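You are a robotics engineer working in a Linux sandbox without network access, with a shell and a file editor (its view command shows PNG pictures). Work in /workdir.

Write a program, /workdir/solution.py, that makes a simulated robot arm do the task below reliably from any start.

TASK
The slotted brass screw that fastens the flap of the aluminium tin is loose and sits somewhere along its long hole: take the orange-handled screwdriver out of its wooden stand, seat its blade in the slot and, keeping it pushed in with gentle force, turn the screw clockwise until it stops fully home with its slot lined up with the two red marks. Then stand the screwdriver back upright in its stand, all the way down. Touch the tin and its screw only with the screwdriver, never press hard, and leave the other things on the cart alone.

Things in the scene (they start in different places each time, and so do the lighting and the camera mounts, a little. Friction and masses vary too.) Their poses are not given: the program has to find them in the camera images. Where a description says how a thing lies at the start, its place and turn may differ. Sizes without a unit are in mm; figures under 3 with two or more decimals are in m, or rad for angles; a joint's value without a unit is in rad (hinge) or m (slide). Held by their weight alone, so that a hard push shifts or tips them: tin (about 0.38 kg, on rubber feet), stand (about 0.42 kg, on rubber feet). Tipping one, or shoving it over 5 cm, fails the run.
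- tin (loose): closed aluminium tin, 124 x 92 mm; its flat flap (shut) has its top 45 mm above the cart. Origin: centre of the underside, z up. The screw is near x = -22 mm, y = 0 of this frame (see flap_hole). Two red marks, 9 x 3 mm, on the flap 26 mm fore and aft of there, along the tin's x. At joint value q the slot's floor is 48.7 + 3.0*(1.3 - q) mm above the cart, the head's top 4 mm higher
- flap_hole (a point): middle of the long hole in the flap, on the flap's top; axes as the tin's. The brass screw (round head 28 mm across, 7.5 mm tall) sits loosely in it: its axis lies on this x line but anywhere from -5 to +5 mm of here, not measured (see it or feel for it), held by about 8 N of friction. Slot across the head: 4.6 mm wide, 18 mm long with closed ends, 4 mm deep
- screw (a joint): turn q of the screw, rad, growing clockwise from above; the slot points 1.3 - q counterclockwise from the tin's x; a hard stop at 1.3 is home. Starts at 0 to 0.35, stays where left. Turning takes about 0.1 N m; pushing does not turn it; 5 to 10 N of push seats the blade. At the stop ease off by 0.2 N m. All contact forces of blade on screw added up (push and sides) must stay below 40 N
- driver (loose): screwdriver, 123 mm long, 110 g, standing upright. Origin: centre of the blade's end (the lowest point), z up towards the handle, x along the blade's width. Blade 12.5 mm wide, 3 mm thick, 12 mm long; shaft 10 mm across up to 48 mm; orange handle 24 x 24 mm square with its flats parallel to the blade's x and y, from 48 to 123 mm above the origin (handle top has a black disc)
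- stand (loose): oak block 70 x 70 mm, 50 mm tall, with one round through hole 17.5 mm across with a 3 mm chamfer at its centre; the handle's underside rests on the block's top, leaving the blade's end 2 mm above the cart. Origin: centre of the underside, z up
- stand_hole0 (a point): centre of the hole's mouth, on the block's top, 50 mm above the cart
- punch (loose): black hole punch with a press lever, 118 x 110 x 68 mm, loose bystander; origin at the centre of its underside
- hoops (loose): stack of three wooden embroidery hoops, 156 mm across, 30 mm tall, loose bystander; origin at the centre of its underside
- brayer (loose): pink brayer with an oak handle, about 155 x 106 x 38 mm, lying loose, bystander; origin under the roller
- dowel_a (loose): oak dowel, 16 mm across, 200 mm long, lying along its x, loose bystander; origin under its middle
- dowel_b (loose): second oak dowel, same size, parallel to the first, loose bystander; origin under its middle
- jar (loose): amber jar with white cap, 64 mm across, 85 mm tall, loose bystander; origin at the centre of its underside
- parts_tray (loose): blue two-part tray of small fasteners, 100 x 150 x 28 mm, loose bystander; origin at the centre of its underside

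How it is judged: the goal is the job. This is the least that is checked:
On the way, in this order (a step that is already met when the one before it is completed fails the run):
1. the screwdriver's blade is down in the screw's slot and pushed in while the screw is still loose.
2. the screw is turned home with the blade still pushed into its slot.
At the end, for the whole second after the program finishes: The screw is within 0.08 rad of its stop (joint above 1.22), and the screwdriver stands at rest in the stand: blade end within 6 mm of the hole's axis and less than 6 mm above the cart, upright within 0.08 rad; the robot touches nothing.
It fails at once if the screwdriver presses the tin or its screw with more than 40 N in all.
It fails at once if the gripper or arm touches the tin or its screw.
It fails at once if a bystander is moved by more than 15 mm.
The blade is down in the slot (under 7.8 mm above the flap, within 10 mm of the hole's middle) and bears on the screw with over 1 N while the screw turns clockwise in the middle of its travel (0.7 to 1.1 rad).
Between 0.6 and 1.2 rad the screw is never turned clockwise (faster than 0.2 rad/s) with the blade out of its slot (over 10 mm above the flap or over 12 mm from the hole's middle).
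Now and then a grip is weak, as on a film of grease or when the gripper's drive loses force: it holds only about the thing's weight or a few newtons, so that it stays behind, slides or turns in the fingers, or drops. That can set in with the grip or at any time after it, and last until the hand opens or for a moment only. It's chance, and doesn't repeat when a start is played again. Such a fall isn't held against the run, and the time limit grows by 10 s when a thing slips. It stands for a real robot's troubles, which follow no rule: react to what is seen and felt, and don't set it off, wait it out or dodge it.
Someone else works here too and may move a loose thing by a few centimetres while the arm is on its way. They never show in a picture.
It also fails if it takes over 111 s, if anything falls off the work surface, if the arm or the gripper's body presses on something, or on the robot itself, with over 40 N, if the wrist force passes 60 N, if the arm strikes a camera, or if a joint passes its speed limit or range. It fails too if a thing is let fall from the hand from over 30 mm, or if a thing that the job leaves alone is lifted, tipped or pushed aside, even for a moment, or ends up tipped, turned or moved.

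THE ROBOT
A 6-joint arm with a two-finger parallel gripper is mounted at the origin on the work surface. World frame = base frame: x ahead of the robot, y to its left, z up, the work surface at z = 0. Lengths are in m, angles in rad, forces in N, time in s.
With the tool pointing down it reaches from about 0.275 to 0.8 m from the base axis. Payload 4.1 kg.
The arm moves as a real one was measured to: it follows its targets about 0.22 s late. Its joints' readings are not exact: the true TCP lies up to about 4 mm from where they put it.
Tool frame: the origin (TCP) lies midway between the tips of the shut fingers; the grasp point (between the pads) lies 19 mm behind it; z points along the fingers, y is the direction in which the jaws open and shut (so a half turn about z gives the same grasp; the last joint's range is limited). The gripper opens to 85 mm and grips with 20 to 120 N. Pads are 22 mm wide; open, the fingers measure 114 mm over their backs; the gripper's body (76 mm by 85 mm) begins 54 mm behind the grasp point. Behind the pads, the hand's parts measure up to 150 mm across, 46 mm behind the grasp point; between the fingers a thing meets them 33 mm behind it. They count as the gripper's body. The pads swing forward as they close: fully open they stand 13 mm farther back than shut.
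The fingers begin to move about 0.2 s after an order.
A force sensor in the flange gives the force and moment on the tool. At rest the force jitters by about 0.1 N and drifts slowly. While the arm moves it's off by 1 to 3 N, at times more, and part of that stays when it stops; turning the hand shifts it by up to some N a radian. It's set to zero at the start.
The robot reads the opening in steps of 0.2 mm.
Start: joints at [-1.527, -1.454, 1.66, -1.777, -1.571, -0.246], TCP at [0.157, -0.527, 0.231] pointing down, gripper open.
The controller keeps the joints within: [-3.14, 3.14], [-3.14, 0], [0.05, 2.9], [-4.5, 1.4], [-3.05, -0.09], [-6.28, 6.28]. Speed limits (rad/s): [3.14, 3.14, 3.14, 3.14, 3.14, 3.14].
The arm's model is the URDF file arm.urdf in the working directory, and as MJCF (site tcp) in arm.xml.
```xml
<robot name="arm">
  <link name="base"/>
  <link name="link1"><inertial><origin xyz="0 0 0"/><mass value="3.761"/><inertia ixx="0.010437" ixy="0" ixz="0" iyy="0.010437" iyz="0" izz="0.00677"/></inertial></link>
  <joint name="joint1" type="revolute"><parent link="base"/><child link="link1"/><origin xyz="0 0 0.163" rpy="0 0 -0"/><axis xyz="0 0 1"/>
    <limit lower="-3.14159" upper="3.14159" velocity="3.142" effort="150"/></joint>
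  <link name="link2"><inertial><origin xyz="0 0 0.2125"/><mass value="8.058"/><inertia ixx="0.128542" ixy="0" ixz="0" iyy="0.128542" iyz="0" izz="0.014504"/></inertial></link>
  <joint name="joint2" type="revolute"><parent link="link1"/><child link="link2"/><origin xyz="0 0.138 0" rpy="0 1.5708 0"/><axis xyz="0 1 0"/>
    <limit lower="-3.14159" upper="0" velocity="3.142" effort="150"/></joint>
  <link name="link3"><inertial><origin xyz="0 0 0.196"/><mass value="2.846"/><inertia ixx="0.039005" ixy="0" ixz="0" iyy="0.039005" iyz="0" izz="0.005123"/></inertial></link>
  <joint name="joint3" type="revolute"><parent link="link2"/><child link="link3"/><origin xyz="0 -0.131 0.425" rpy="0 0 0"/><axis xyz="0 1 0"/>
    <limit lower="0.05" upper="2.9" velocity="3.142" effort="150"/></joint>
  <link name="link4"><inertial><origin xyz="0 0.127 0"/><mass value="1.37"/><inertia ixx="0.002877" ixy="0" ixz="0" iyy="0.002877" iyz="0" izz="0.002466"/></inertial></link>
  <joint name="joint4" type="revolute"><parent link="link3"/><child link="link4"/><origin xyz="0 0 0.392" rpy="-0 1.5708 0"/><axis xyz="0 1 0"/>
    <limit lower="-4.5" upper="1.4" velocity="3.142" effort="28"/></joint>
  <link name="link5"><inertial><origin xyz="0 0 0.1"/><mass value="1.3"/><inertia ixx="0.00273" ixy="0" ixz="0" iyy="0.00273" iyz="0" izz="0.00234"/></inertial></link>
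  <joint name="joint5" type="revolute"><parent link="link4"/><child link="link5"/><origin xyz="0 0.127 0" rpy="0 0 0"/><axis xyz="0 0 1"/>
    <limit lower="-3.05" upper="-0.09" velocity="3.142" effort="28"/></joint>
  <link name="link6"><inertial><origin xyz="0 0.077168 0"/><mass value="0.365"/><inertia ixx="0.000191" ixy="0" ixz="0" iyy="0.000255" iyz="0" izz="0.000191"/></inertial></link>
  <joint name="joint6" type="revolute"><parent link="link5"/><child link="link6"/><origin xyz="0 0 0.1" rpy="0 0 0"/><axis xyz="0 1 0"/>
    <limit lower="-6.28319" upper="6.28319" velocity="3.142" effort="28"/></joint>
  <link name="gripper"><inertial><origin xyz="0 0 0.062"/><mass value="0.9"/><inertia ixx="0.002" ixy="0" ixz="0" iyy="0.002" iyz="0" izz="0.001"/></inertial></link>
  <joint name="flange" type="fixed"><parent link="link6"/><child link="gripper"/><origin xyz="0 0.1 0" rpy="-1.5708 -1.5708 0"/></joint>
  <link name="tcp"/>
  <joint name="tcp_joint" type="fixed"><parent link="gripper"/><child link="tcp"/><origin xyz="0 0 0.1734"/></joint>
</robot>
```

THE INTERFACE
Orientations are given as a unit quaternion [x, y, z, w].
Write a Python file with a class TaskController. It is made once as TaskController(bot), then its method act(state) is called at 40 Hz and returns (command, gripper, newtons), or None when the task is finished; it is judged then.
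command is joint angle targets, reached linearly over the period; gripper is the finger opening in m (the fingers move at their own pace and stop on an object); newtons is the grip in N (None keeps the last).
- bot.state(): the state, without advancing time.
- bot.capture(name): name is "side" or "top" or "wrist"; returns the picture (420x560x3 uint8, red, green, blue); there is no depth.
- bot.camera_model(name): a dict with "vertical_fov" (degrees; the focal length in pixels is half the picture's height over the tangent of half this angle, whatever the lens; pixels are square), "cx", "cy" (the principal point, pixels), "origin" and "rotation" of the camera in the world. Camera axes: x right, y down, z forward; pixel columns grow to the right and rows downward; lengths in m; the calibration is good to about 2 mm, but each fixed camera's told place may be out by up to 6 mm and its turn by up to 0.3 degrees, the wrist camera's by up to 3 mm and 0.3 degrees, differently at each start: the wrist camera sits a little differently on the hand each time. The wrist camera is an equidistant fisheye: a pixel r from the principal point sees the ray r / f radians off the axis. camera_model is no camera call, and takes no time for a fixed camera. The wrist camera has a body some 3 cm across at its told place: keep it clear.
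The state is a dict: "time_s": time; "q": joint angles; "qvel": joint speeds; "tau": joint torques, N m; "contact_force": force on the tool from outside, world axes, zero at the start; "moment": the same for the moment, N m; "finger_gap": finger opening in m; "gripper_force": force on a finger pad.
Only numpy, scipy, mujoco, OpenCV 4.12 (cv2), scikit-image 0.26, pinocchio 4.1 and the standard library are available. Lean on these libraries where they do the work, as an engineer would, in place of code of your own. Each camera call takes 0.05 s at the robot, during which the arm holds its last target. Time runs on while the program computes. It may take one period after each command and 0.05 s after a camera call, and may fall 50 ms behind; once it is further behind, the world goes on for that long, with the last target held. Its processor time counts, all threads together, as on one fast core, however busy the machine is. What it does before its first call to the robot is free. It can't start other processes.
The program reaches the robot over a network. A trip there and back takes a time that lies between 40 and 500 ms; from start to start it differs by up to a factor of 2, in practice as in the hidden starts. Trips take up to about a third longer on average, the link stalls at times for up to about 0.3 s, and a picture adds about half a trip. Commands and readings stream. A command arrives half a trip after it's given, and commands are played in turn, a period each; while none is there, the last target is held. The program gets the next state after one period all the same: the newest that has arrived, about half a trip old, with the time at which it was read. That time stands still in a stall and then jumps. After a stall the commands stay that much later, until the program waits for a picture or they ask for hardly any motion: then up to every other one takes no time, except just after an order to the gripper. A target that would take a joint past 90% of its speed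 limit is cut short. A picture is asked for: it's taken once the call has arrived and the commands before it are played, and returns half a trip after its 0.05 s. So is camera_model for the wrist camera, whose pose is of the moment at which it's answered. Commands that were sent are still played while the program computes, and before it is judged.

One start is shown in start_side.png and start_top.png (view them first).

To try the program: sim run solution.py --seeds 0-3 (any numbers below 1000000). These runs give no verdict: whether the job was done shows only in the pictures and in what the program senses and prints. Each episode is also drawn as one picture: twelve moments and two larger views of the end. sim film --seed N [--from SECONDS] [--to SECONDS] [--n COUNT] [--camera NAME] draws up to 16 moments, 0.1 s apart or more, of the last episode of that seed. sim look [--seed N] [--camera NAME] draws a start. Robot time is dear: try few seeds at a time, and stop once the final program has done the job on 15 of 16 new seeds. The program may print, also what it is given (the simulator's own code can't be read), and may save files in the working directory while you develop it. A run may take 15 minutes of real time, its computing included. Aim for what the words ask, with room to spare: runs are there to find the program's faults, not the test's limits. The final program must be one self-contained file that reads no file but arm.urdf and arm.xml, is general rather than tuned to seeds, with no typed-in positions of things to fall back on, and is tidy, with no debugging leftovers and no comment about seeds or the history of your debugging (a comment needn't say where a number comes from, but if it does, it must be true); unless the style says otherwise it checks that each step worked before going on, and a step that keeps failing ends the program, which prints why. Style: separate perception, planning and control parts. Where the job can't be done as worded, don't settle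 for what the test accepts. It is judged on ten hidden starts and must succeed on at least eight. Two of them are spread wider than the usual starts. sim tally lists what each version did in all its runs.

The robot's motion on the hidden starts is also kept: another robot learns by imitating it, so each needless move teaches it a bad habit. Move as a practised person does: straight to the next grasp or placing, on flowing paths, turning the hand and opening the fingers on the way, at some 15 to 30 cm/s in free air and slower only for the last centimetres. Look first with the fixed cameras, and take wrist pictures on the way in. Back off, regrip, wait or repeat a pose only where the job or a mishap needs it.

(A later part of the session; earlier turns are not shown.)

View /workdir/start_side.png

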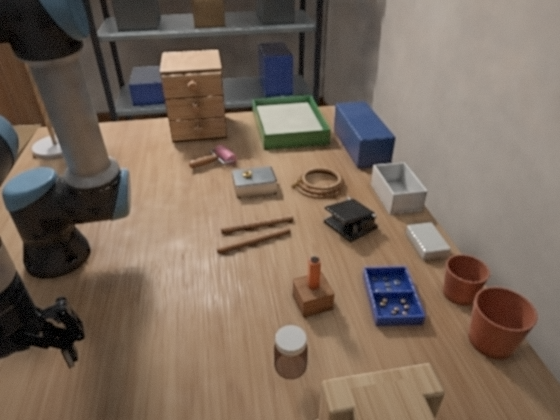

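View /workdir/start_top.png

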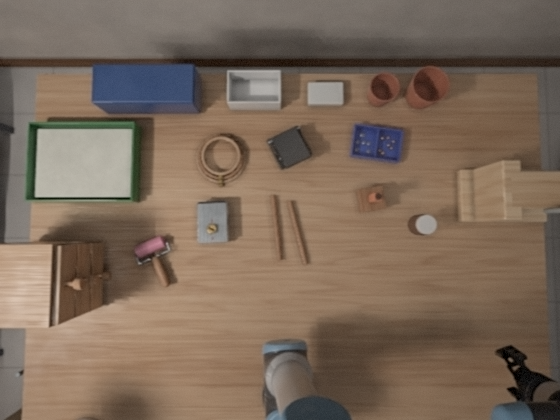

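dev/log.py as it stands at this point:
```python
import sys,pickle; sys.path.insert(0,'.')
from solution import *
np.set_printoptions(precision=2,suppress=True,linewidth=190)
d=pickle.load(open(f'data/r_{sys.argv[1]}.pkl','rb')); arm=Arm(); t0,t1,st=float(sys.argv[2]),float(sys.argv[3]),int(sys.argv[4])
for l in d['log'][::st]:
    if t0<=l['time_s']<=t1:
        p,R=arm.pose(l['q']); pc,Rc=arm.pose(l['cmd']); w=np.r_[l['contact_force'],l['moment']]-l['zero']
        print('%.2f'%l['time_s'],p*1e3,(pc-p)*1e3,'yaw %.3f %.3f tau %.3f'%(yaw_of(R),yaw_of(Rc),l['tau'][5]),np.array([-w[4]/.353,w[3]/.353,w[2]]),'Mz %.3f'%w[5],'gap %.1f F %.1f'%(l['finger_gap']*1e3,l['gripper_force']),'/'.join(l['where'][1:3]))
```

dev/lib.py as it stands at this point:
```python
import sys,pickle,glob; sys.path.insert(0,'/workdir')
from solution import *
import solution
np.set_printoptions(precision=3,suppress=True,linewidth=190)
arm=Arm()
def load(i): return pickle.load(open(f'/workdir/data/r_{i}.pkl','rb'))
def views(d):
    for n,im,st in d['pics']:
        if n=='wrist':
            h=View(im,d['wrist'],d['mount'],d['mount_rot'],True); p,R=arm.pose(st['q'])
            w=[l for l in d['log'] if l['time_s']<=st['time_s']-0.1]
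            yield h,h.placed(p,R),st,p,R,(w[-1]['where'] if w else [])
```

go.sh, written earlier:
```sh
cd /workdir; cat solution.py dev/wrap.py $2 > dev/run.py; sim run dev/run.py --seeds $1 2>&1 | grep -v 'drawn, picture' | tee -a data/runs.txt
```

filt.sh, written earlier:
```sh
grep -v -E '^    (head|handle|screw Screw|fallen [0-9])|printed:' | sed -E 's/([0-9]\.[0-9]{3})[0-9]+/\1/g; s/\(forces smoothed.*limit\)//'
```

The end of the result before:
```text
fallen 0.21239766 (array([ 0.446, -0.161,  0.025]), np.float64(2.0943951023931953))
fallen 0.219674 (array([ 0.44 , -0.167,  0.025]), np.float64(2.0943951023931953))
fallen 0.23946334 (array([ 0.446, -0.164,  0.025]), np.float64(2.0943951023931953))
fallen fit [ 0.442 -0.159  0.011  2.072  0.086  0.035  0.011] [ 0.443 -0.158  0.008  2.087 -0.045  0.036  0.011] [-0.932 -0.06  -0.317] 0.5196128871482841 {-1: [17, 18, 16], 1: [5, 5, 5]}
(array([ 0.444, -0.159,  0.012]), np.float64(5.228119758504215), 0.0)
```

```bash
cd /workdir; cat > dev/drop.py <<'E'

_act=TaskController.act
def _act2(s,st):
    r=_act(s,st)
    if r is None: return r
    k=int(s.id,16); w=s.log[-1]['where']; step='drive_screw' if k%2 else 'return_driver'
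    if not hasattr(s,'n'): s.n=0; s.at=22+k%37
    if s.n>=s.at or (step in w and 'look_past_driver' in w): s.n+=1
    if s.n==s.at: print('INJECT drop',step,st['time_s'])
    return (r[0],0.034,r[2]) if s.at<=s.n<s.at+12 else r
TaskController.act=_act2
E
cat > dev/weak.py <<'E'

_act=TaskController.act; _upd=Robot.update; _W=dict(on=False,n=0)
def _upd2(self,st): _upd(self,dict(st,gripper_force=min(st['gripper_force'],30)) if _W['on'] else st)
Robot.update=_upd2
def _act2(s,st):
    r=_act(s,st)
    if r is None: return r
    k=int(s.id,16); w=s.log[-1]['where']
    if 'drive_screw' in w: _W['n']+=1
    if _W['n']==40+k%260: _W['on']=True; print('INJECT weak',w,st['time_s'])
    if r[1]>0.03: _W['on']=False
    return r
TaskController.act=_act2
E
bash dev/go.sh 20-23 "dev/weak.py dev/verify.py" | bash dev/filt.sh;  bash dev/go.sh 24-27 dev/drop.py | bash dev/filt.sh
```

```text
seed 20: ran (32.01 s)
  peaks : {'wrist_N': 22.43, 'joint_speed': 0.64}; upsets: ['tin was moved 26 mm at 2.7 s']
    ID ddbf
    hold [-0.513 -0.442 81.521  2.779] 0.287 0.454
    blade 9.073 3.873
    hold [ 0.580 -0.386  80.651  5.553] 0.095 0.178
    INJECT weak ['_run2', 'run', 'drive_screw', 'seat_blade', 'feel_down', 'step'] 10.716
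    depth 2.917 [-1.167  0.726  4.790]
    drive_screw: the screw is no longer under the blade
    hold [ 0.472 -0.462 80.776  5.626] 0.116 0.205
    depth 2.983 [-0.882   0.480  4.606]
    drive_screw: the screw is no longer under the blade
    hold [ 0.523 -0.430 80.798  6.207] 0.085 0.171
    depth 3.049 [-1.063   0.584  5.004 ]
    drive_screw: the screw is no longer under the blade
    hold [ 0.457 -0.468 80.824  5.833] 0.127 0.205
    depth 3.063 [-1.018  0.539  4.381 ]
    drive_screw: the screw is no longer under the blade
    hold [ 0.534 -0.382 80.609   5.128] 0.059 0.178
    hole [0.475 0.057  0.05  ] 0.060 [37.133 65.478 72.154 79.358] [ 0.625  -0.537  0.851 -0.324] [-0.074 -2.417]
    down [0.475 0.054 0.001] 0.000 [-2.445  0.358  7.444]
    Giving up: drive_screw keeps failing: the screw is no longer under the blade
seed 21: ran (36.74 s)
  peaks : {'wrist_N': 16.73, 'joint_speed': 0.46}
    ID 8f88
    take_driver: the grip went weak
    hold [-0.916 -0.411  80.591  3.093] 0.250 0.369
    down [ 0.581  -0.007  0.001] 0.002 [-0.668  0.471  3.915]
    hold [ 0.089  -0.576 80.996  2.552] 0.135 0.397
    blade 11.015 4.063
    hold [ 0.125  -0.577 81.203  4.247] 0.143 0.416
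    INJECT weak ['_run2', 'run', 'drive_screw', 'seat_blade', 'feel_down', 'step'] 18.758
    depth 3.984 [-1.075 -0.113  5.079]
    hold [-0.242 -0.579 80.962 -0.469] 0.144 0.269
    The grip is slipping: taking it anew.
    hold [ 0.077 -0.497 80.887  8.415] 0.130 0.311
    stop -0.038 -0.080 0.108 0.077 26.5
    hold [-0.012 -0.392 80.889  7.560] 0.146 0.311
    hole [ 0.583 -0.012   0.05  ] 0.014 [33.354 39.711 65.139  92.310] [ 0.049 -2.568  0.099 -0.371] [-1.062  1.099]
    down [ 0.582 -0.010  0.001] 0.001 [-1.808  0.947  4.890]
    final [ 0.000 -0.000  0.076 ]
    The screw is home and the screwdriver is back in its stand.
    DONE at 33.416
    VERIFY remaining 0.003 tin turned 0.004
seed 22: ran (30.72 s)
  peaks : {'wrist_N': 14.07, 'joint_speed': 0.45}
    ID 08fc
    hold [-1.598 -0.404  81.509   1.364] 0.442 0.502
    blade 8.202 3.999
    hold [-0.512 -0.514 80.629  3.980] 0.107 0.224
    depth 2.983 [-1.196  0.387  4.181]
    INJECT weak ['_run2', 'run', 'drive_screw', 'turn_home', 'turn_until_stop', 'step', 'step'] 15.0
    The grip is slipping: taking it anew.
    hold [-0.393 -0.602 82.105  5.795] 0.238 0.287
    stop -0.047 -0.086 0.113 0.077 20.65
    hold [-0.635 -0.551  82.097  3.978] 0.115 0.147
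    hole [0.574 0.19  0.05 ] 0.063 [35.956 44.902 54.198 71.063] [ 0.315  0.019  2.199 -0.081] [-0.400 -0.007]
    down [0.573 0.19   0.001] 0.000 [-1.256 -0.188  4.612]
    final [0.000 0.     0.076 ]
    The screw is home and the screwdriver is back in its stand.
    DONE at 27.4
    VERIFY remaining -0.003 tin turned 0.000
seed 23: ran (47.19 s, 0.06 s of it while the program computed)
  peaks : {'wrist_N': 18.03, 'joint_speed': 0.55}; upsets: ['tin was moved 27 mm at 7.9 s']
    ID 3f35
    hold [-0.976 -0.413 80.679 -2.711] 0.129 0.319
    blade 0.562 5.251
    hold [-1.204 -0.272 80.566 -5.310] 0.151 0.256
    INJECT weak ['_run2', 'run', 'drive_screw', 'seat_blade', 'move', 'step'] 9.683
    drive_screw: the grip went weak
    hold [-1.192 -0.286 80.725 -4.170] 0.236 0.368
    drive_screw: the screwdriver has slipped in the fingers
    hold [-1.373 -0.365 80.846 -4.624] 0.216 0.327
    hole [ 0.538 -0.177   0.05  ] 0.067 [47.696 60.972 78.857 94.145] [ 0.862 -0.136  0.394 -0.210] [-1.250  0.070]
    down [ 0.536 -0.176  0.001] 0.001 [-1.776  1.017  6.765]
    hold [-1.574 -0.500 80.817 -6.931] 0.068 0.233
    blade 9.155 3.727
    hold [-1.695 -0.401 80.983 -7.038] 0.140 0.328
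    depth 4.016 [-1.480  0.115  4.358]
    stop -0.038 -0.073 0.110 0.077 36.408
    hold [-2.017 -0.375 81.000 -8.976] 0.240 0.374
    hole [ 0.537 -0.176  0.05  ] 0.050 [35.579 53.055 55.625 56.782] [-0.218  0.880 -0.345  1.234] [-0.759 -0.544]
    down [ 0.537 -0.176  0.001] 0.001 [-1.803  1.073  6.397]
    final [ 0.000 -0.000  0.076 ]
    The screw is home and the screwdriver is back in its stand.
    DONE at 43.7
    VERIFY remaining -0.001 tin turned 0.002
4 run
seed 24: ran (85.76 s, 0.17 s of it while the program computed)
  peaks : {'wrist_N': 23.14, 'joint_speed': 0.52}; upsets: ['tin was moved 35 mm at 9.2 s']
    ID 416b
    hold [-0.708 -0.519 80.968  7.172] 0.099 0.204
    blade 6.965 3.031
    INJECT drop drive_screw 8.7
    drive_screw: the grip went weak
    drive_screw: the screwdriver slipped out of the fingers
    hole [0.430 0.215 0.05  ] 0.121 [ 48.334  73.835  98.879 109.925] [0.347 0.363 0.876 0.507] [-0.739 -1.033 ]
    fallen fit [ 0.558 -0.131  0.010  2.146 -0.013  0.035  0.011 ] [ 0.558 -0.131  0.011  2.148 -0.040  0.035  0.010] [  1.852   0.326 -14.832] 0.619 {-1: [6, 5, 6], 1: [22, 20, 24]}
    down [0.43   0.214 0.009 ] 0.001 [3.358 1.641 8.486]
    find_driver: the screwdriver does not go all the way down
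    hold [ 68.368  -0.720  45.012 970.603] 0.426 0.648
    hold [ 65.216  -1.144  50.003 906.648] 0.332 0.448
    hold [ 65.013  -1.162  50.207 906.793] 0.336 0.421
    hole [0.429 0.214 0.05  ] 0.096 [ 4.283 18.815 54.965 62.152] [-0.077 -0.139  -0.674 -1.406] [-0.380 -1.346]
    return_driver: the blade does not find the stand's hole
    hold [ 65.065  -1.026  50.138 906.201] 0.291 0.447
    hold [ 64.999  -1.178  50.227  907.168] 0.396 0.447
    hole [0.429 0.214 0.05  ] 0.094 [ 6.001 17.816 52.016 66.848] [ 0.013  -0.110  0.574 -1.534] [-0.185 -1.119]
    return_driver: the blade does not find the stand's hole
    hold [ 65.072  -0.995  50.123 906.371] 0.306 0.491
    hold [ 64.955  -1.178  50.284 906.008] 0.302 0.373
    hole [0.429 0.214 0.05  ] 0.095 [ 7.543 19.354 49.432 68.868] [-0.000 -0.128 -0.446  -1.364] [ 0.273 -0.892]
    return_driver: the blade does not find the stand's hole
    hold [ 65.035   -0.996  50.180 905.122 ] 0.298 0.446
    hold [ 65.021  -1.158   50.189 906.372] 0.386 0.507
    hole [0.429 0.214 0.05  ] 0.095 [ 6.809 19.604 47.764 68.912] [ 0.047 -0.121  1.231 -1.558] [-0.057 -1.003]
    return_driver: the blade does not find the stand's hole
    Giving up: return_driver keeps failing: the blade does not find the stand's hole
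seed 25: ran (108.67 s, 0.36 s of it while the program computed)
  peaks : {'wrist_N': 13.81, 'joint_speed': 0.6}
    ID 85e3
    hold [-0.123 -0.299 80.531  5.629] 0.131 0.182
    blade 10.725 3.994
    INJECT drop drive_screw 8.0
    drive_screw: the grip went weak
    drive_screw: the screwdriver slipped out of the fingers
    hole [ 0.610 -0.207  0.05  ] 0.051 [25.007  77.411 79.160 85.101] [1.183 0.446 0.340 0.814] [-1.948 -1.432]
    fallen fit [0.541  0.096 0.014 1.846 0.104 0.035 0.010] [0.541  0.096 0.012 1.851 0.043 0.035 0.010] [ 1.362  0.574 -5.305] 0.464 {-1: [21, 20, 18], 1: [2, 3, 2]}
    find_driver: the grip went weak
    return_driver: the screwdriver slipped out of the fingers
    hole [ 0.609 -0.205  0.05  ] 0.046 [21.71   79.696 81.260 90.649] [-1.142   0.438  0.002  0.766] [-1.952 -1.466]
    fallen fit [0.541  0.096  0.014 1.845 0.109 0.035 0.01  ] [0.541 0.096  0.013 1.852  0.038 0.035 0.01  ] [ 1.107  0.483 -5.478] 0.448 {-1: [20, 19, 19], 1: [3, 3, 2]}
    find_driver: the grip went weak
    return_driver: the screwdriver slipped out of the fingers
    hole [ 0.609 -0.206  0.05  ] 0.048 [21.753 69.069  71.439  84.920] [1.089  0.445 0.195 0.845] [-1.882 -1.638]
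    fallen fit [0.541 0.096 0.012 1.853 0.082 0.035 0.010] [ 0.541  0.096  0.01    1.868 -0.033  0.036  0.010] [-4.234  0.153  0.159] 0.574 {-1: [19, 18, 18], 1: [2, 3, 2]}
    down [ 0.607 -0.207  0.000] 0.001 [ 1.170 -0.336  3.266 ]
    final [ 0.002  -0.001  0.076 ]
    hold [-1.793 -0.484 80.248  8.274] 0.195 0.446
    blade 2.726 7.934
    hold [-2.022 -0.453 80.977  11.3   ] 0.142 0.259
    depth 1.111 [-0.792 -0.316  4.039]
    drive_screw: the screw is no longer under the blade
    hold [-1.326 -0.424 80.514 13.605] 0.132 0.325
    depth 4.361 [-0.907 -0.355  4.012]
    stop -0.055 -0.090 0.110 0.078 99.058
    hold [-1.238  -1.100 82.737 40.712] 0.181 0.415
    hole [ 0.608 -0.208  0.05  ] 0.027 [47.003 50.145 56.247 60.641] [-0.169  0.468 -0.232  0.543] [ 1.179 -0.786]
    down [ 0.61   -0.209 -0.000] 0.001 [-0.946  0.475  3.902]
    final [-0.001 -0.001  0.076 ]
    The screw is home and the screwdriver is back in its stand.
seed 26: stopped at 29.47 s: the force at the wrist passed 60 N (29.47 s)
  peaks : {'wrist_N': 63.08, 'joint_speed': 0.58}
    ID af84
    hold [-0.926 -0.458 80.767  0.027] 0.155 0.236
    blade 12.915 4.530
    hold [-1.052 -0.427 81.139  1.745] 0.099 0.261
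    depth 4.280 [-1.328 -0.144   4.896]
    stop -0.057 -0.091 0.109 0.077 16.691
    INJECT drop return_driver 17.85
    return_driver: the grip went weak
    return_driver: the screwdriver slipped out of the fingers
    hole [ 0.618 -0.120  0.05  ] 0.043 [32.697 42.888 51.042 75.619] [0.443 0.125 1.021 0.070] [-1.572 -0.915]
    fallen fit [ 0.559 -0.135  0.019  1.168 -0.437  0.035  0.010] [ 0.559 -0.134  0.021  1.177 -0.303  0.034  0.010] [-0.830  4.819  -0.585] 0.852 {-1: [15, 19, 19], 1: [6, 4, 4]}
seed 27: ran (52.61 s, 0.17 s of it while the program computed)
  peaks : {'wrist_N': 14.82, 'joint_speed': 0.54}; upsets: ['tin was moved 32 mm at 3.3 s']
    ID 1aca
    hold [ 0.245 -0.518 80.968  8.733] 0.223 0.486
    blade 6.913 3.860
    hold [ 0.363 -0.430 80.996  9.232] 0.087 0.194
    depth 0.044 [-1.114  0.231  4.353]
    drive_screw: the screw is no longer under the blade
    hold [ 0.160 -0.645 81.518 10.861] 0.127 0.444
    depth 4.220 [-1.494  0.611  4.509 ]
    stop -0.052 -0.099 0.109 0.077 19.9
    INJECT drop return_driver 21.066
    return_driver: the screwdriver slipped out of the fingers
    hole [0.475 0.065 0.05  ] 0.077 [38.782 54.054 59.688  79.839] [-0.767 -0.421 -0.871 -0.338] [-0.059 -0.022]
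    fallen fit [ 0.367  0.116  0.023  2.785 -0.005  0.035  0.011] [ 0.366  0.116  0.020  2.779 -0.220  0.036  0.011 ] [ 2.889 -0.773 -0.220] 0.773 {-1: [18, 18, 14], 1: [5, 4, 4]}
    down [0.475 0.065 0.001] 0.001 [0.859  0.346 4.008]
    final [-0.000 -0.001  0.076 ]
    The screw is home and the screwdriver is back in its stand.
4 run
```

```bash
cd /workdir; grep -A22 'ID 1aca' data/runs.txt | grep -E 'screw S|head'; python3 dev/log.py 85e3 27 31 5 | cut -c1-170; sim film --seed 26 --from 17 --to 29.4 --n 12 --camera side; python3 - <<'E'
import sys; sys.path.insert(0,'dev')
from lib import *
rows=[]
for i,ks in (('1aca',(3,4,5,8)),('85e3',(4,5,6,7)),('af84',(5,6,7,8)),('416b',(5,6,8,9))):
    P=[p[1] for p in load(i)['pics'] if p[0]=='wrist']; print(len(P)); rows.append(np.hstack([P[min(k,len(P)-1)][20:340,60:460] for k in ks]))
cv2.imwrite('data/m2.png',np.vstack(rows)[...,::-1])
E
```

View /workdir/data/m2.png

```text
    head 0.4729384
    screw Screw(centre=array([ 0.5592, -0.0207,  0.0553]), slot_yaw=np.float64(1.065298614228171), marks_yaw=np.float64(3.021831918832153)) 1.1850593489858108
    head 0.28519654
    head 0.4814157
    screw Screw(centre=array([ 0.5588, -0.02  ,  0.0553]), slot_yaw=np.float64(1.059952615927548), marks_yaw=np.float64(3.005982043739519)) 1.1955632257778221
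27.08 [543.42  87.18  28.12] [ 0.68 -2.61 87.26] yaw -1.290 -1.290 tau -0.151 [-0.03  0.36 -1.97] Mz 0.003 gap 23.4 F 5.2 return_driver/look_past_driver
27.21 [543.63  87.13  42.17] [ 0.8  -4.08 87.9 ] yaw -1.290 -1.290 tau -0.192 [-0.01  0.12 -1.36] Mz 0.002 gap 6.6 F 0.0 find_driver/move
27.33 [544.33  86.62  65.5 ] [ 0.1  -3.57 72.68] yaw -1.290 -1.290 tau -0.196 [ 0.1  -0.2  -1.76] Mz -0.010 gap 0.0 F 0.0 find_driver/move
27.46 [545.4   85.    94.99] [-0.98 -1.96 49.76] yaw -1.290 -1.290 tau 0.275 [ 0.42 -1.09 -0.26] Mz 0.026 gap 0.0 F 0.0 find_driver/move
27.58 [545.56  83.39 117.19] [-1.04 -0.75 27.85] yaw -1.291 -1.284 tau 0.259 [ 0.45 -1.4   0.2 ] Mz 0.002 gap 1.5 F 0.0 find_driver/move
27.70 [545.04  83.03 129.82] [ 0.92 -6.92 15.9 ] yaw -1.290 -1.238 tau 0.126 [ 0.39 -1.36 -0.34] Mz 0.008 gap 18.3 F 0.0 find_driver/move
27.83 [544.77  83.02 139.27] [  5.19 -25.12   8.32] yaw -1.290 -1.156 tau -0.014 [ 0.44 -1.39  0.02] Mz -0.003 gap 38.3 F 0.0 find_driver/move
27.96 [544.72  82.49 143.08] [ 11.68 -53.87   7.51] yaw -1.283 -1.043 tau -0.465 [ 0.39 -1.26 -0.56] Mz -0.003 gap 56.9 F 0.0 find_driver/move
28.08 [545.65  77.99 144.84] [ 18.19 -83.19   9.23] yaw -1.253 -0.909 tau -0.711 [ 0.36 -1.12 -0.33] Mz 0.001 gap 74.6 F 0.0 find_driver/move
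28.20 [548.3   66.24 146.42] [  23.01 -105.38   11.14] yaw -1.195 -0.760 tau -0.716 [ 0.28 -1.15 -0.7 ] Mz -0.014 gap 85.0 F 0.0 find_driver/move
28.32 [553.43  44.16 148.8 ] [  25.34 -117.23   12.24] yaw -1.104 -0.606 tau -0.516 [ 0.25 -1.36  0.31] Mz 0.002 gap 85.0 F 0.0 find_driver/move
28.44 [559.61  17.15 151.52] [  26.64 -124.16   13.01] yaw -0.996 -0.454 tau -0.280 [ 0.19 -1.64  0.17] Mz -0.002 gap 85.0 F 0.0 find_driver/move
28.56 [566.39 -12.71 154.58] [  27.33 -128.25   13.44] yaw -0.870 -0.312 tau -0.106 [ 0.2  -1.89 -0.57] Mz -0.011 gap 85.0 F 0.0 find_driver/move
28.70 [574.89 -50.42 158.51] [  25.89 -122.63   12.82] yaw -0.704 -0.187 tau 0.069 [ 0.22 -2.09 -0.79] Mz -0.000 gap 85.0 F 0.0 find_driver/move
28.83 [582.97 -86.47 162.36] [  22.88 -109.65   11.33] yaw -0.544 -0.088 tau 0.198 [ 0.26 -2.29 -0.34] Mz -0.004 gap 85.0 F 0.0 find_driver/move
28.96 [ 590.53 -120.41  166.01] [ 17.72 -86.58   8.8 ] yaw -0.399 -0.023 tau 0.322 [ 0.39 -2.44 -0.98] Mz -0.009 gap 85.0 F 0.0 find_driver/move
29.07 [ 597.18 -150.88  169.23] [ 11.47 -57.95   5.77] yaw -0.276 0.000 tau 0.474 [ 0.48 -2.7  -0.94] Mz -0.010 gap 85.0 F 0.0 find_driver/move
29.21 [ 603.11 -179.59  172.13] [  5.54 -29.25   2.87] yaw -0.157 0.000 tau 0.600 [ 0.62 -2.85 -0.38] Mz -0.010 gap 85.0 F 0.0 find_driver/look
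29.33 [ 606.43 -196.59  173.75] [  2.22 -12.24   1.25] yaw -0.076 0.000 tau 0.650 [ 0.71 -2.83 -0.19] Mz 0.001 gap 85.0 F 0.0 find_driver/look
29.46 [ 607.88 -204.5   174.54] [ 0.77 -4.32  0.46] yaw -0.029 -0.000 tau 0.443 [ 0.71 -2.7   0.02] Mz 0.001 gap 85.0 F 0.0 find_driver/see_fallen_driver
29.93 [ 608.64 -208.77  174.99] [-0.83  2.88  0.86] yaw -0.000 -0.000 tau 0.011 [ 0.71 -2.53 -0.34] Mz 0.006 gap 85.0 F 0.0 find_driver/see_fallen_driver
30.03 [ 608.65 -208.81  174.99] [-4.46 15.48  4.46] yaw -0.000 0.000 tau 0.005 [ 0.69 -2.54 -0.06] Mz 0.002 gap 85.0 F 0.0 find_driver/see_fallen_driver
30.17 [ 608.64 -208.68  175.02] [-11.36  39.38  11.33] yaw -0.000 0.000 tau 0.005 [ 0.75 -2.6  -0.15] Mz 0.001 gap 85.0 F 0.0 find_driver/see_fallen_driver
30.30 [ 607.93 -206.47  175.61] [-19.64  68.42  19.71] yaw -0.000 0.000 tau 0.100 [ 0.77 -2.72 -0.57] Mz 0.014 gap 85.0 F 0.0 find_driver/see_fallen_driver
30.43 [ 605.43 -197.73  178.08] [-26.4   91.86  26.49] yaw -0.000 0.000 tau 0.151 [ 0.77 -2.8  -0.39] Mz 0.009 gap 85.0 F 0.0 find_driver/see_fallen_driver
30.56 [ 600.43 -179.6   183.36] [-30.65 105.91  30.44] yaw -0.000 0.000 tau 0.151 [ 0.75 -2.8  -0.49] Mz 0.013 gap 85.0 F 0.0 find_driver/see_fallen_driver
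30.68 [ 593.61 -154.78  190.58] [-33.09 113.26  32.46] yaw -0.000 0.000 tau 0.098 [ 0.75 -2.62 -1.19] Mz 0.003 gap 85.0 F 0.0 find_driver/see_fallen_driver
30.80 [ 586.01 -127.28  198.57] [-34.74 117.94  33.72] yaw -0.000 0.000 tau 0.061 [ 0.71 -2.59 -1.06] Mz 0.001 gap 85.0 F 0.0 find_driver/see_fallen_driver
30.93 [576.61 -93.92 208.17] [-34.61 116.76  33.35] yaw -0.000 0.000 tau 0.038 [ 0.7  -2.51 -1.04] Mz 0.007 gap 85.0 F 0.0 find_driver/see_fallen_driver
picture: /workdir/pics/part_1_26.png
12
24
6
16
```

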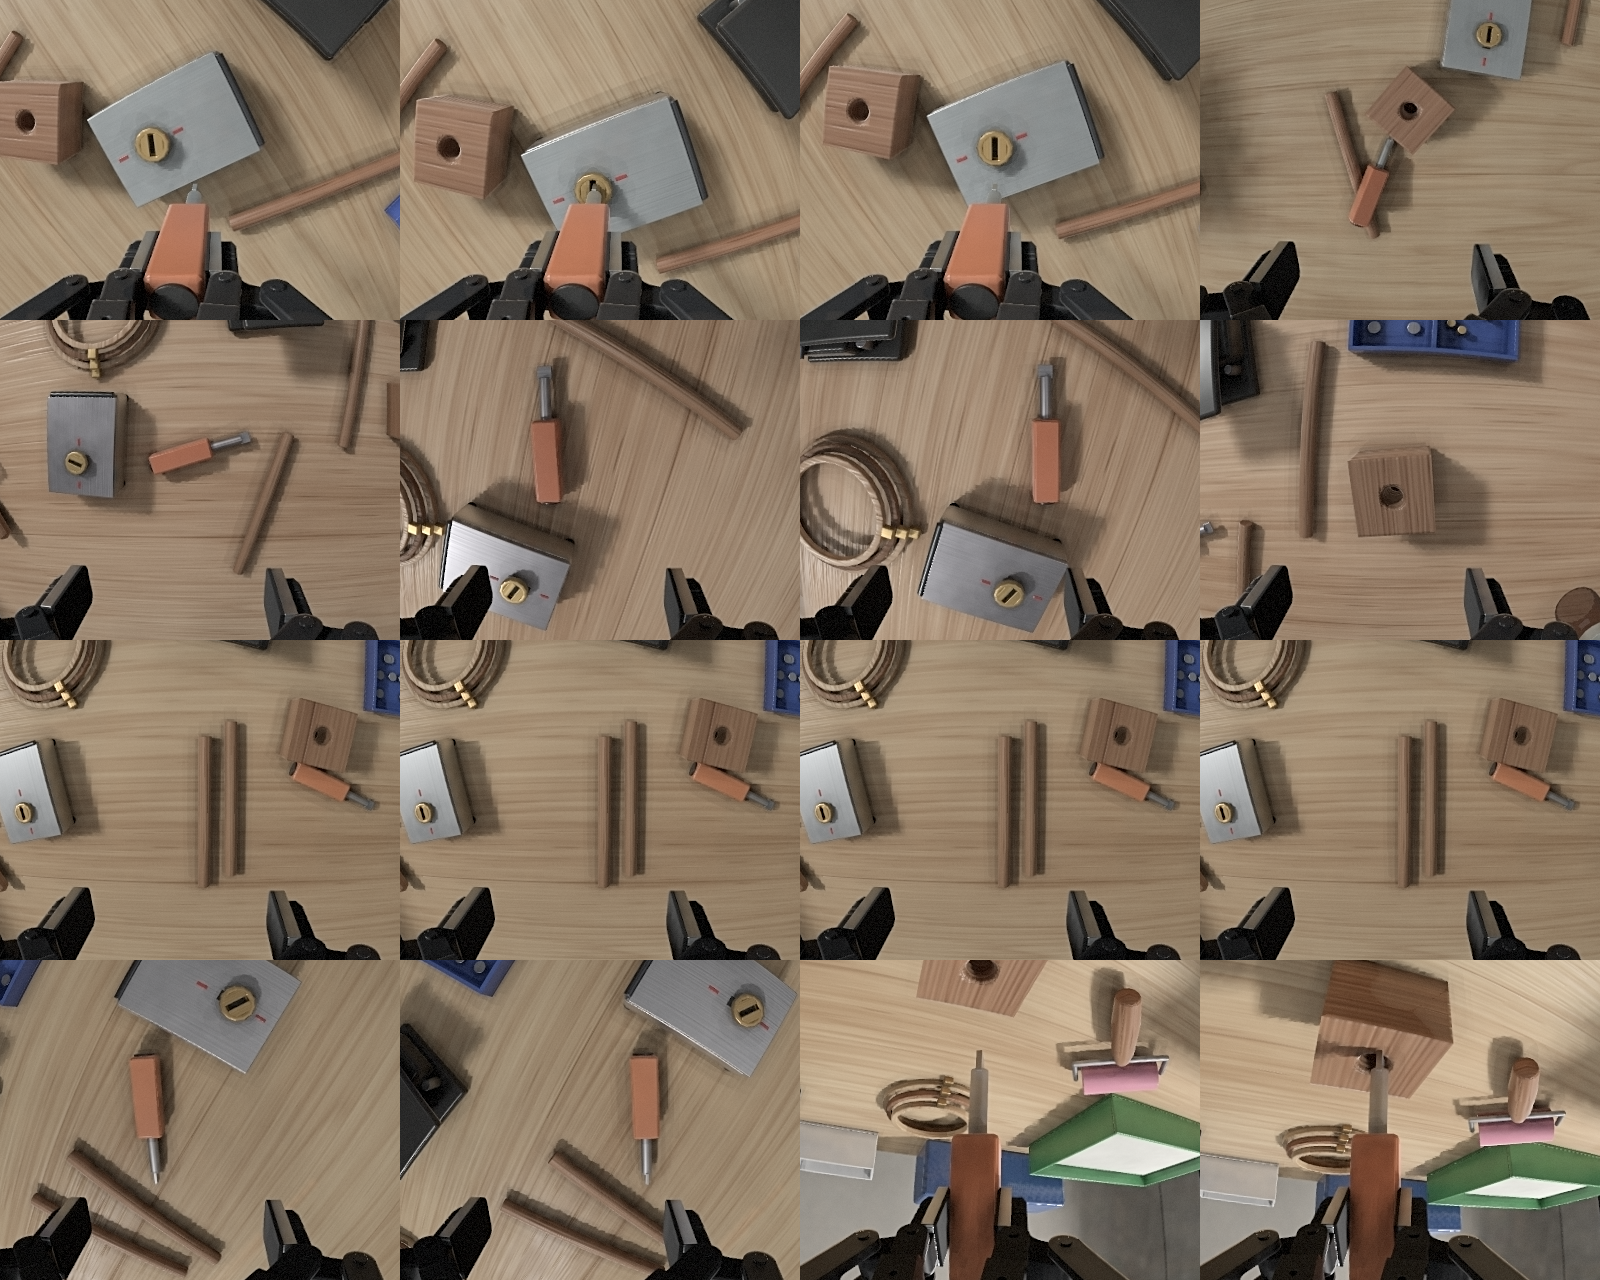

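```bash
cd /workdir/dev; cat > t8.py <<'E'
from lib import *
import io,contextlib,os
np.set_printoptions(precision=2)
def q(f,*a):
    with contextlib.redirect_stdout(io.StringIO()): return f(*a)
for f in sorted(glob.glob('../data/r_*'),key=os.path.getmtime):
    i=f[-8:-4]; d=load(i); L=d['log']
    k=[j for j,l in enumerate(L) if 'turn_until_stop' in l['where']]
    if not k or i in('ced5','8fed','8f88'): continue
    l=L[k[0]]; y0=yaw_of(arm.pose(l['q'])[1])
    for h,w,st,p,R,_ in [v for v in views(d) if v[2]['time_s']<l['time_s'] and v[3][2]>0.15 and v[2]['finger_gap']<0.03 and level_distance(v[3],arm.pose(l['q'])[0])<0.09]:
        hold=q(measure_hold,h,Hold(np.array([0,0,.08]))); pc,Rc=arm.pose(l['q'])
        s=hold and q(measure_screw,w,at_height(pc,.056),0.08-hold.tip[2])
        if s is None: continue
        flat=abs(np.sin(s.slot_yaw-y0))>.7; E=[]
        for j in k:
            m=L[j]; pc,Rc=arm.pose(m['q']); t=-nearest(yaw_of(Rc)-y0,0,2*np.pi)
            if t>.5: break
            if t>.3:
                wr=np.r_[m['contact_force'],m['moment']]-m['zero']; F=np.array([-wr[4]/.353,wr[3]/.353,0])
                ax=Rc[:,0 if flat else 1]; E.append([(pc+Rc@hold.tip+1e-4*F-s.centre)@ax,F@ax/1e3])
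        print(i,'flat' if flat else 'edge','needed shift, force',np.mean(E,0)*1e3,'lever',((s.centre-p)@R)[:2]*1e3,'dyaw %.2f'%(y0-yaw_of(R)),'hold',hold.tip*1e3,round(hold.pitch,3))
E
python3 t8.py
```

```text
4bf7 edge needed shift, force [-0.08  0.09] lever [18.91  0.27] dyaw -0.11 hold [-0.98 -0.41 80.81] 0.003
ab4e edge needed shift, force [-0.9  -0.48] lever [  3.51 -20.  ] dyaw -0.17 hold [ 0.1  -0.31 80.24] 0.01
9bc2 edge needed shift, force [-1.38 -1.24] lever [27.2   7.08] dyaw 0.14 hold [-0.87 -0.4  80.99] 0.003
3a22 edge needed shift, force [-0.08  0.1 ] lever [25.02  4.34] dyaw 0.04 hold [ 0.12 -0.3  80.5 ] 0.009
7e5f edge needed shift, force [-0.28 -0.35] lever [27.92  2.33] dyaw 0.17 hold [-0.75 -0.42 80.58] -0.001
7089 edge needed shift, force [-0.43 -0.2 ] lever [33.28  0.21] dyaw -0.11 hold [ 0.88 -0.43 80.75] 0.014
e2d8 flat needed shift, force [-1.11  1.93] lever [34.41  1.81] dyaw 0.03 hold [-0.2  -0.5  80.76] 0.006
e2d8 flat needed shift, force [0.54 1.93] lever [26.9  -1.33] dyaw -0.00 hold [ 0.49 -0.38 80.39] 0.009
d38e flat needed shift, force [-0.78 -0.5 ] lever [34.78 -0.96] dyaw -0.11 hold [-1.8  -0.27 80.63] -0.006
50cc flat needed shift, force [-0.94 -0.14] lever [ 50.58 -14.43] dyaw -0.17 hold [-0.03 -0.36 80.6 ] -0.002
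7322 flat needed shift, force [-2.23 -0.59] lever [ 44.04 -33.19] dyaw -0.16 hold [ 0.4  -0.42 81.29] 0.011
7322 flat needed shift, force [-0.63 -0.59] lever [27.02 -1.06] dyaw -0.00 hold [ 0.52 -0.32 81.5 ] 0.013
08fc edge needed shift, force [-0.59 -0.71] lever [30.96  2.94] dyaw 0.11 hold [-0.49 -0.51 80.57] 0.004
3f35 edge needed shift, force [ 0.24 -0.88] lever [ 27.74 -33.42] dyaw 1.65 hold [-1.14 -0.26 80.48] -0.005
3f35 edge needed shift, force [-0.73 -0.88] lever [ 28.65 -31.31] dyaw 1.66 hold [-1.19 -0.27 80.58] -0.005
3f35 edge needed shift, force [-0.6  -0.88] lever [26.14  0.09] dyaw 1.57 hold [-1.16 -0.29 80.77] -0.004
3f35 edge needed shift, force [-1.15 -0.88] lever [26.5  -0.06] dyaw -0.00 hold [-1.68 -0.41 81.03] -0.007
af84 edge needed shift, force [-0.47 -0.29] lever [28.82  7.9 ] dyaw 0.13 hold [-1.05 -0.42 81.12] 0.002
1aca edge needed shift, force [-1.94 -1.13] lever [ 31.89 -35.42] dyaw 0.06 hold [ 0.35 -0.41 80.89] 0.008
1aca edge needed shift, force [-1.33 -1.13] lever [28.68 -1.11] dyaw -0.01 hold [ 0.15 -0.63 81.4 ] 0.01
85e3 flat needed shift, force [0.77 0.56] lever [31.12 -8.3 ] dyaw 0.13 hold [-2.06 -0.5  81.12] 0.013
85e3 flat needed shift, force [-1.03  0.56] lever [33.15 -6.19] dyaw 0.13 hold [-2.04 -0.44 80.92] 0.011
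85e3 flat needed shift, force [0.11 0.56] lever [25.45 -0.42] dyaw 0.01 hold [-1.34 -0.41 80.42] 0.013
```

```bash
cd /workdir/dev; cat > t9.py <<'E'
from lib import *
import io,contextlib,os
np.set_printoptions(precision=2)
def q(f,*a):
    with contextlib.redirect_stdout(io.StringIO()): return f(*a)
out=[]
for f in sorted(glob.glob('../data/r_*'),key=os.path.getmtime):
    i=f[-8:-4]; d=load(i); L=d['log']
    k=[j for j,l in enumerate(L) if 'turn_until_stop' in l['where']]
    if not k or i in('ced5','8fed','8f88'): continue
    l=L[k[0]]; pc0,R0=arm.pose(l['q']); y0=yaw_of(R0)
    h,w,st,p,R,_=[v for v in views(d) if v[2]['time_s']<l['time_s'] and v[3][2]>0.15][-1]
    hold=q(measure_hold,h,Hold(np.array([0,0,.08]))); s=q(measure_screw,w,at_height(pc0,.056),0.08-hold.tip[2])
    flat=abs(np.sin(s.slot_yaw-y0))>.7; E=[]
    for j in k[:330]:
        m=L[j]; pc,Rc=arm.pose(m['q']); t=-nearest(yaw_of(Rc)-y0,0,2*np.pi)
        wr=np.r_[m['contact_force'],m['moment']]-m['zero']; F=np.array([-wr[4]/.353,wr[3]/.353,0]); ax=Rc[:,0 if flat else 1]
        E.append([t,(pc+Rc@hold.tip-s.centre)@ax*1e3,F@ax])
    E=np.array(E); print(i,'flat' if flat else 'edge',*['%5.2f(%4.1f)'%tuple(E[np.abs(E[:,0]-t)<.05,1:].mean(0)) for t in (0,.15,.25,.35,.5,.7,.9,1.1)])
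    if not flat:
        big=cv2.resize(w.image[190:240,225:285],None,fx=7,fy=7,interpolation=cv2.INTER_CUBIC)
        B=np.array([[.0055,-.0015,-.009],[.0055,-.0015,0],[.0055,.0015,0],[.0055,.0015,-.009]])@rot_y(hold.pitch).T+hold.tip
        for a,b in (h.project(np.vstack([held_outline(np.r_[hold.tip,hold.pitch],h.origin),np.stack([B[:-1],B[1:]],1)]))-[225,190]+.5)*7-.5: cv2.line(big,tuple(np.round(a*16).astype(int)),tuple(np.round(b*16).astype(int)),(0,255,0),1,16,4)
        out.append(big)
cv2.imwrite('../data/m2.png',np.vstack([np.hstack(out[:4]),np.hstack(out[4:8])])[...,::-1])
E
python3 t9.py 2>/dev/null
```

View /workdir/data/m2.png

```text
4bf7 edge  0.10(-1.0) -0.06( 0.3) -0.05( 0.5) -0.08( 0.2) -0.13(-0.0) -0.26(-0.2) -0.42(-0.3) -0.61(-0.3)
ab4e edge  0.04(-1.2) -0.39(-2.4) -0.60(-2.8) -0.77(-1.2) -0.95( 0.3) -0.99( 0.6) -1.00( 0.6) -0.99( 0.5)
9bc2 edge -0.19(-1.5) -0.69(-2.5) -0.98(-3.1) -1.19(-1.8) -1.35(-0.3) -1.32( 0.4) -1.25( 0.1) -1.19( 0.0)
3a22 edge -0.01(-1.6) -0.15( 0.9) -0.09( 1.1) -0.09( 0.4) -0.10(-0.3) -0.23(-0.2) -0.38(-0.4) -0.56(-0.4)
7e5f edge -0.05(-1.1) -0.17(-0.2) -0.21(-0.5) -0.22(-0.4) -0.28(-0.3) -0.36(-0.4) -0.45(-0.4) -0.55(-0.4)
7089 edge -0.07(-1.2) -0.28(-0.7) -0.35(-1.3) -0.38(-0.5) -0.44( 0.0) -0.42( 0.1) -0.41( 0.0) -0.39(-0.0)
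e2d8 flat  0.20(-1.6)  0.02( 1.0)  0.17( 1.7)  0.28( 2.0)  0.49( 1.8)  0.73( 1.8)  0.93( 1.6)  1.07( 1.6)
d38e flat -0.01(-1.3) -0.46(-1.8) -0.59(-1.7) -0.71(-0.7) -0.77( 0.0) -0.74( 0.3) -0.67( 0.3) -0.60( 0.2)
50cc flat -0.15(-1.9) -0.65(-1.8) -0.80(-1.5) -0.91(-0.5) -0.95( 0.4) -0.87( 0.6) -0.75( 0.7) -0.60( 0.6)
7322 flat  0.30(-1.6) -0.21(-2.1) -0.40(-2.3) -0.53(-1.1) -0.64( 0.2) -0.60( 0.6) -0.54( 0.6) -0.49( 0.5)
08fc edge -0.11(-1.4) -0.33(-0.8) -0.41(-1.5) -0.48(-1.0) -0.67(-0.3) -0.50( 0.1) -0.53( 0.0) -0.58(-0.1)
3f35 edge -0.05(-1.1) -0.57(-2.6) -0.86(-2.7) -1.01(-1.4) -1.14(-0.2) -1.15(-0.0) -1.12(-0.1) -1.10(-0.2)
af84 edge  0.00(-1.4) -0.24(-0.5) -0.35(-1.1) -0.41(-0.6) -0.49( 0.2) -0.51( 0.2) -0.55( 0.1) -0.61(-0.0)
1aca edge -0.09(-1.7) -0.66(-2.7) -0.91(-3.1) -1.13(-1.7) -1.35(-0.3) -1.45( 0.0) -1.50(-0.1) -1.52(-0.1)
85e3 flat  0.12(-1.1) -0.04(-0.1) -0.04(-0.3)  0.02( 0.3)  0.14( 1.1)  0.41( 1.5)  0.69( 1.6)  0.92( 1.6)
```

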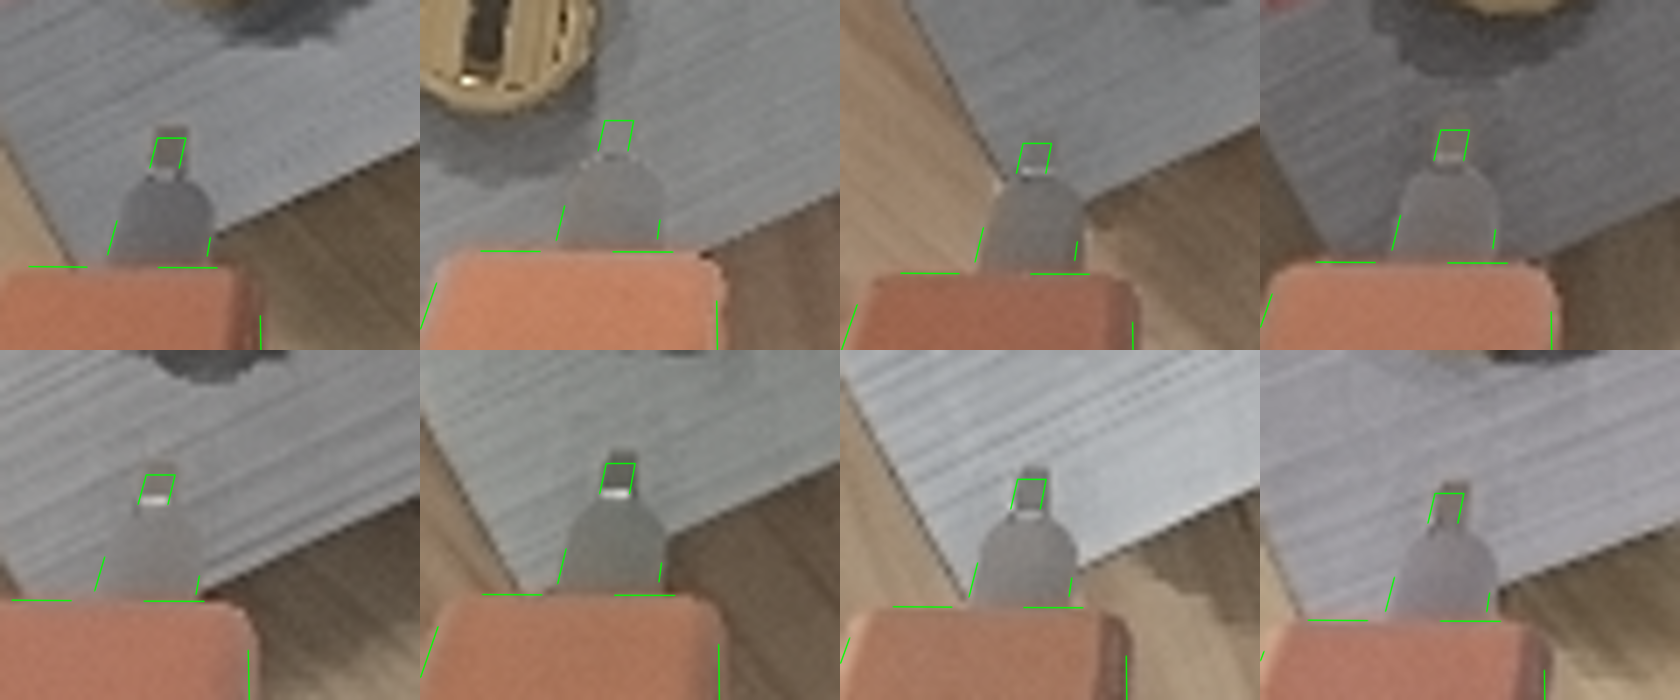

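```bash
cd /workdir/dev; cat > t10.py <<'E'
from lib import *
import io,contextlib,os
np.set_printoptions(precision=2)
for f in sorted(glob.glob('../data/r_*'),key=os.path.getmtime):
    d=load(f[-8:-4]); L=d['log']; V=list(views(d))
    for a,b in zip(V[1:],V[2:]):
        if np.linalg.norm(a[3]-b[3])<.004 and b[2]['time_s']-a[2]['time_s']<.8:
            pre=[l for l in L if l['time_s']<a[2]['time_s']-.1][-1]; p0=arm.pose(pre['q'])[0]; pc=arm.pose(pre['cmd'])[0]
            P=level_patch(at_height(b[3]+b[4][:,0]*.06,0.0),.06,.0007)
            g=lambda v:v[1].sample(P).mean(-1).astype(np.float32)
            M=np.eye(2,3,dtype=np.float32); mask=(np.abs(P-P.mean((0,1)))[...,1]>.045).astype(np.uint8)
            P=level_patch(at_height(b[3],0.05),.03,.0004)
            _,M=cv2.findTransformECC(g(b),g(a),M,cv2.MOTION_TRANSLATION)
            off=M[:,2]*.4; e0=(p0-pc)*1e3; e1=(a[3]-pc)*1e3; ep=e1[:2]-off
            r=np.linalg.norm(ep)/np.linalg.norm(e0[:2]); r1=np.linalg.norm(e1[:2])/np.linalg.norm(e0[:2])
            print(f[-8:-4],'dt %.2f'%(a[2]['time_s']-pre['time_s']),'e0',e0,'e1',e1,'epic',ep,'frac %.2f'%(np.log(r)/np.log(r1)))
E
python3 t10.py
```

```text
ced5 dt 0.33 e0 [-11.95 -11.17   2.  ] e1 [-0.78 -0.72  0.12] epic [-3.37 -2.62] frac 0.49
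7089 dt 0.38 e0 [  4.94 -21.38   8.37] e1 [ 0.13 -0.92  0.3 ] epic [ 0.35 -1.71] frac 0.80
e2d8 dt 0.30 e0 [ -5.09 -12.6    2.21] e1 [-0.42 -0.99  0.14] epic [-1.34 -2.83] frac 0.58
50cc dt 0.22 e0 [ 0.18 -0.   -5.98] e1 [-0.01  0.   -0.92] epic [-0.11  0.04] frac 0.17
7322 dt 0.33 e0 [ -5.61 -17.78   3.35] e1 [-0.37 -1.12  0.19] epic [-1.69 -3.88] frac 0.54
7322 dt 0.30 e0 [ 0.06 -0.05 -0.06] e1 [ 0.12 -0.08 -0.2 ] epic [ 0.49 -0.69] frac 4.36
8fed dt 0.33 e0 [ -7.87 -14.35   2.88] e1 [-0.53 -0.93  0.16] epic [-1.91 -3.28] frac 0.54
8fed dt 0.32 e0 [ 0.12  0.01 -3.16] e1 [-0.02 -0.   -0.32] epic [-0.66 -0.15] frac -0.96
ddbf dt 0.28 e0 [-4.06 -8.2   1.89] e1 [-0.36 -0.72  0.16] epic [-1.79 -2.51] frac 0.45
3f35 dt 0.30 e0 [ -3.45 -13.34   4.  ] e1 [-0.36 -1.04  0.19] epic [-1.   -2.29] frac 0.68
416b dt 0.31 e0 [-8.13 -2.59 -1.82] e1 [-0.75 -0.23 -0.27] epic [-1.86 -0.6 ] frac 0.62
85e3 dt 0.33 e0 [ 0.17 -0.1  -3.62] e1 [ 0.01 -0.   -0.18] epic [-0.43  0.15] frac -0.30
85e3 dt 0.34 e0 [  3.4  -15.17   4.18] e1 [ 0.1  -0.84  0.14] epic [ 0.47 -2.59] frac 0.61
```

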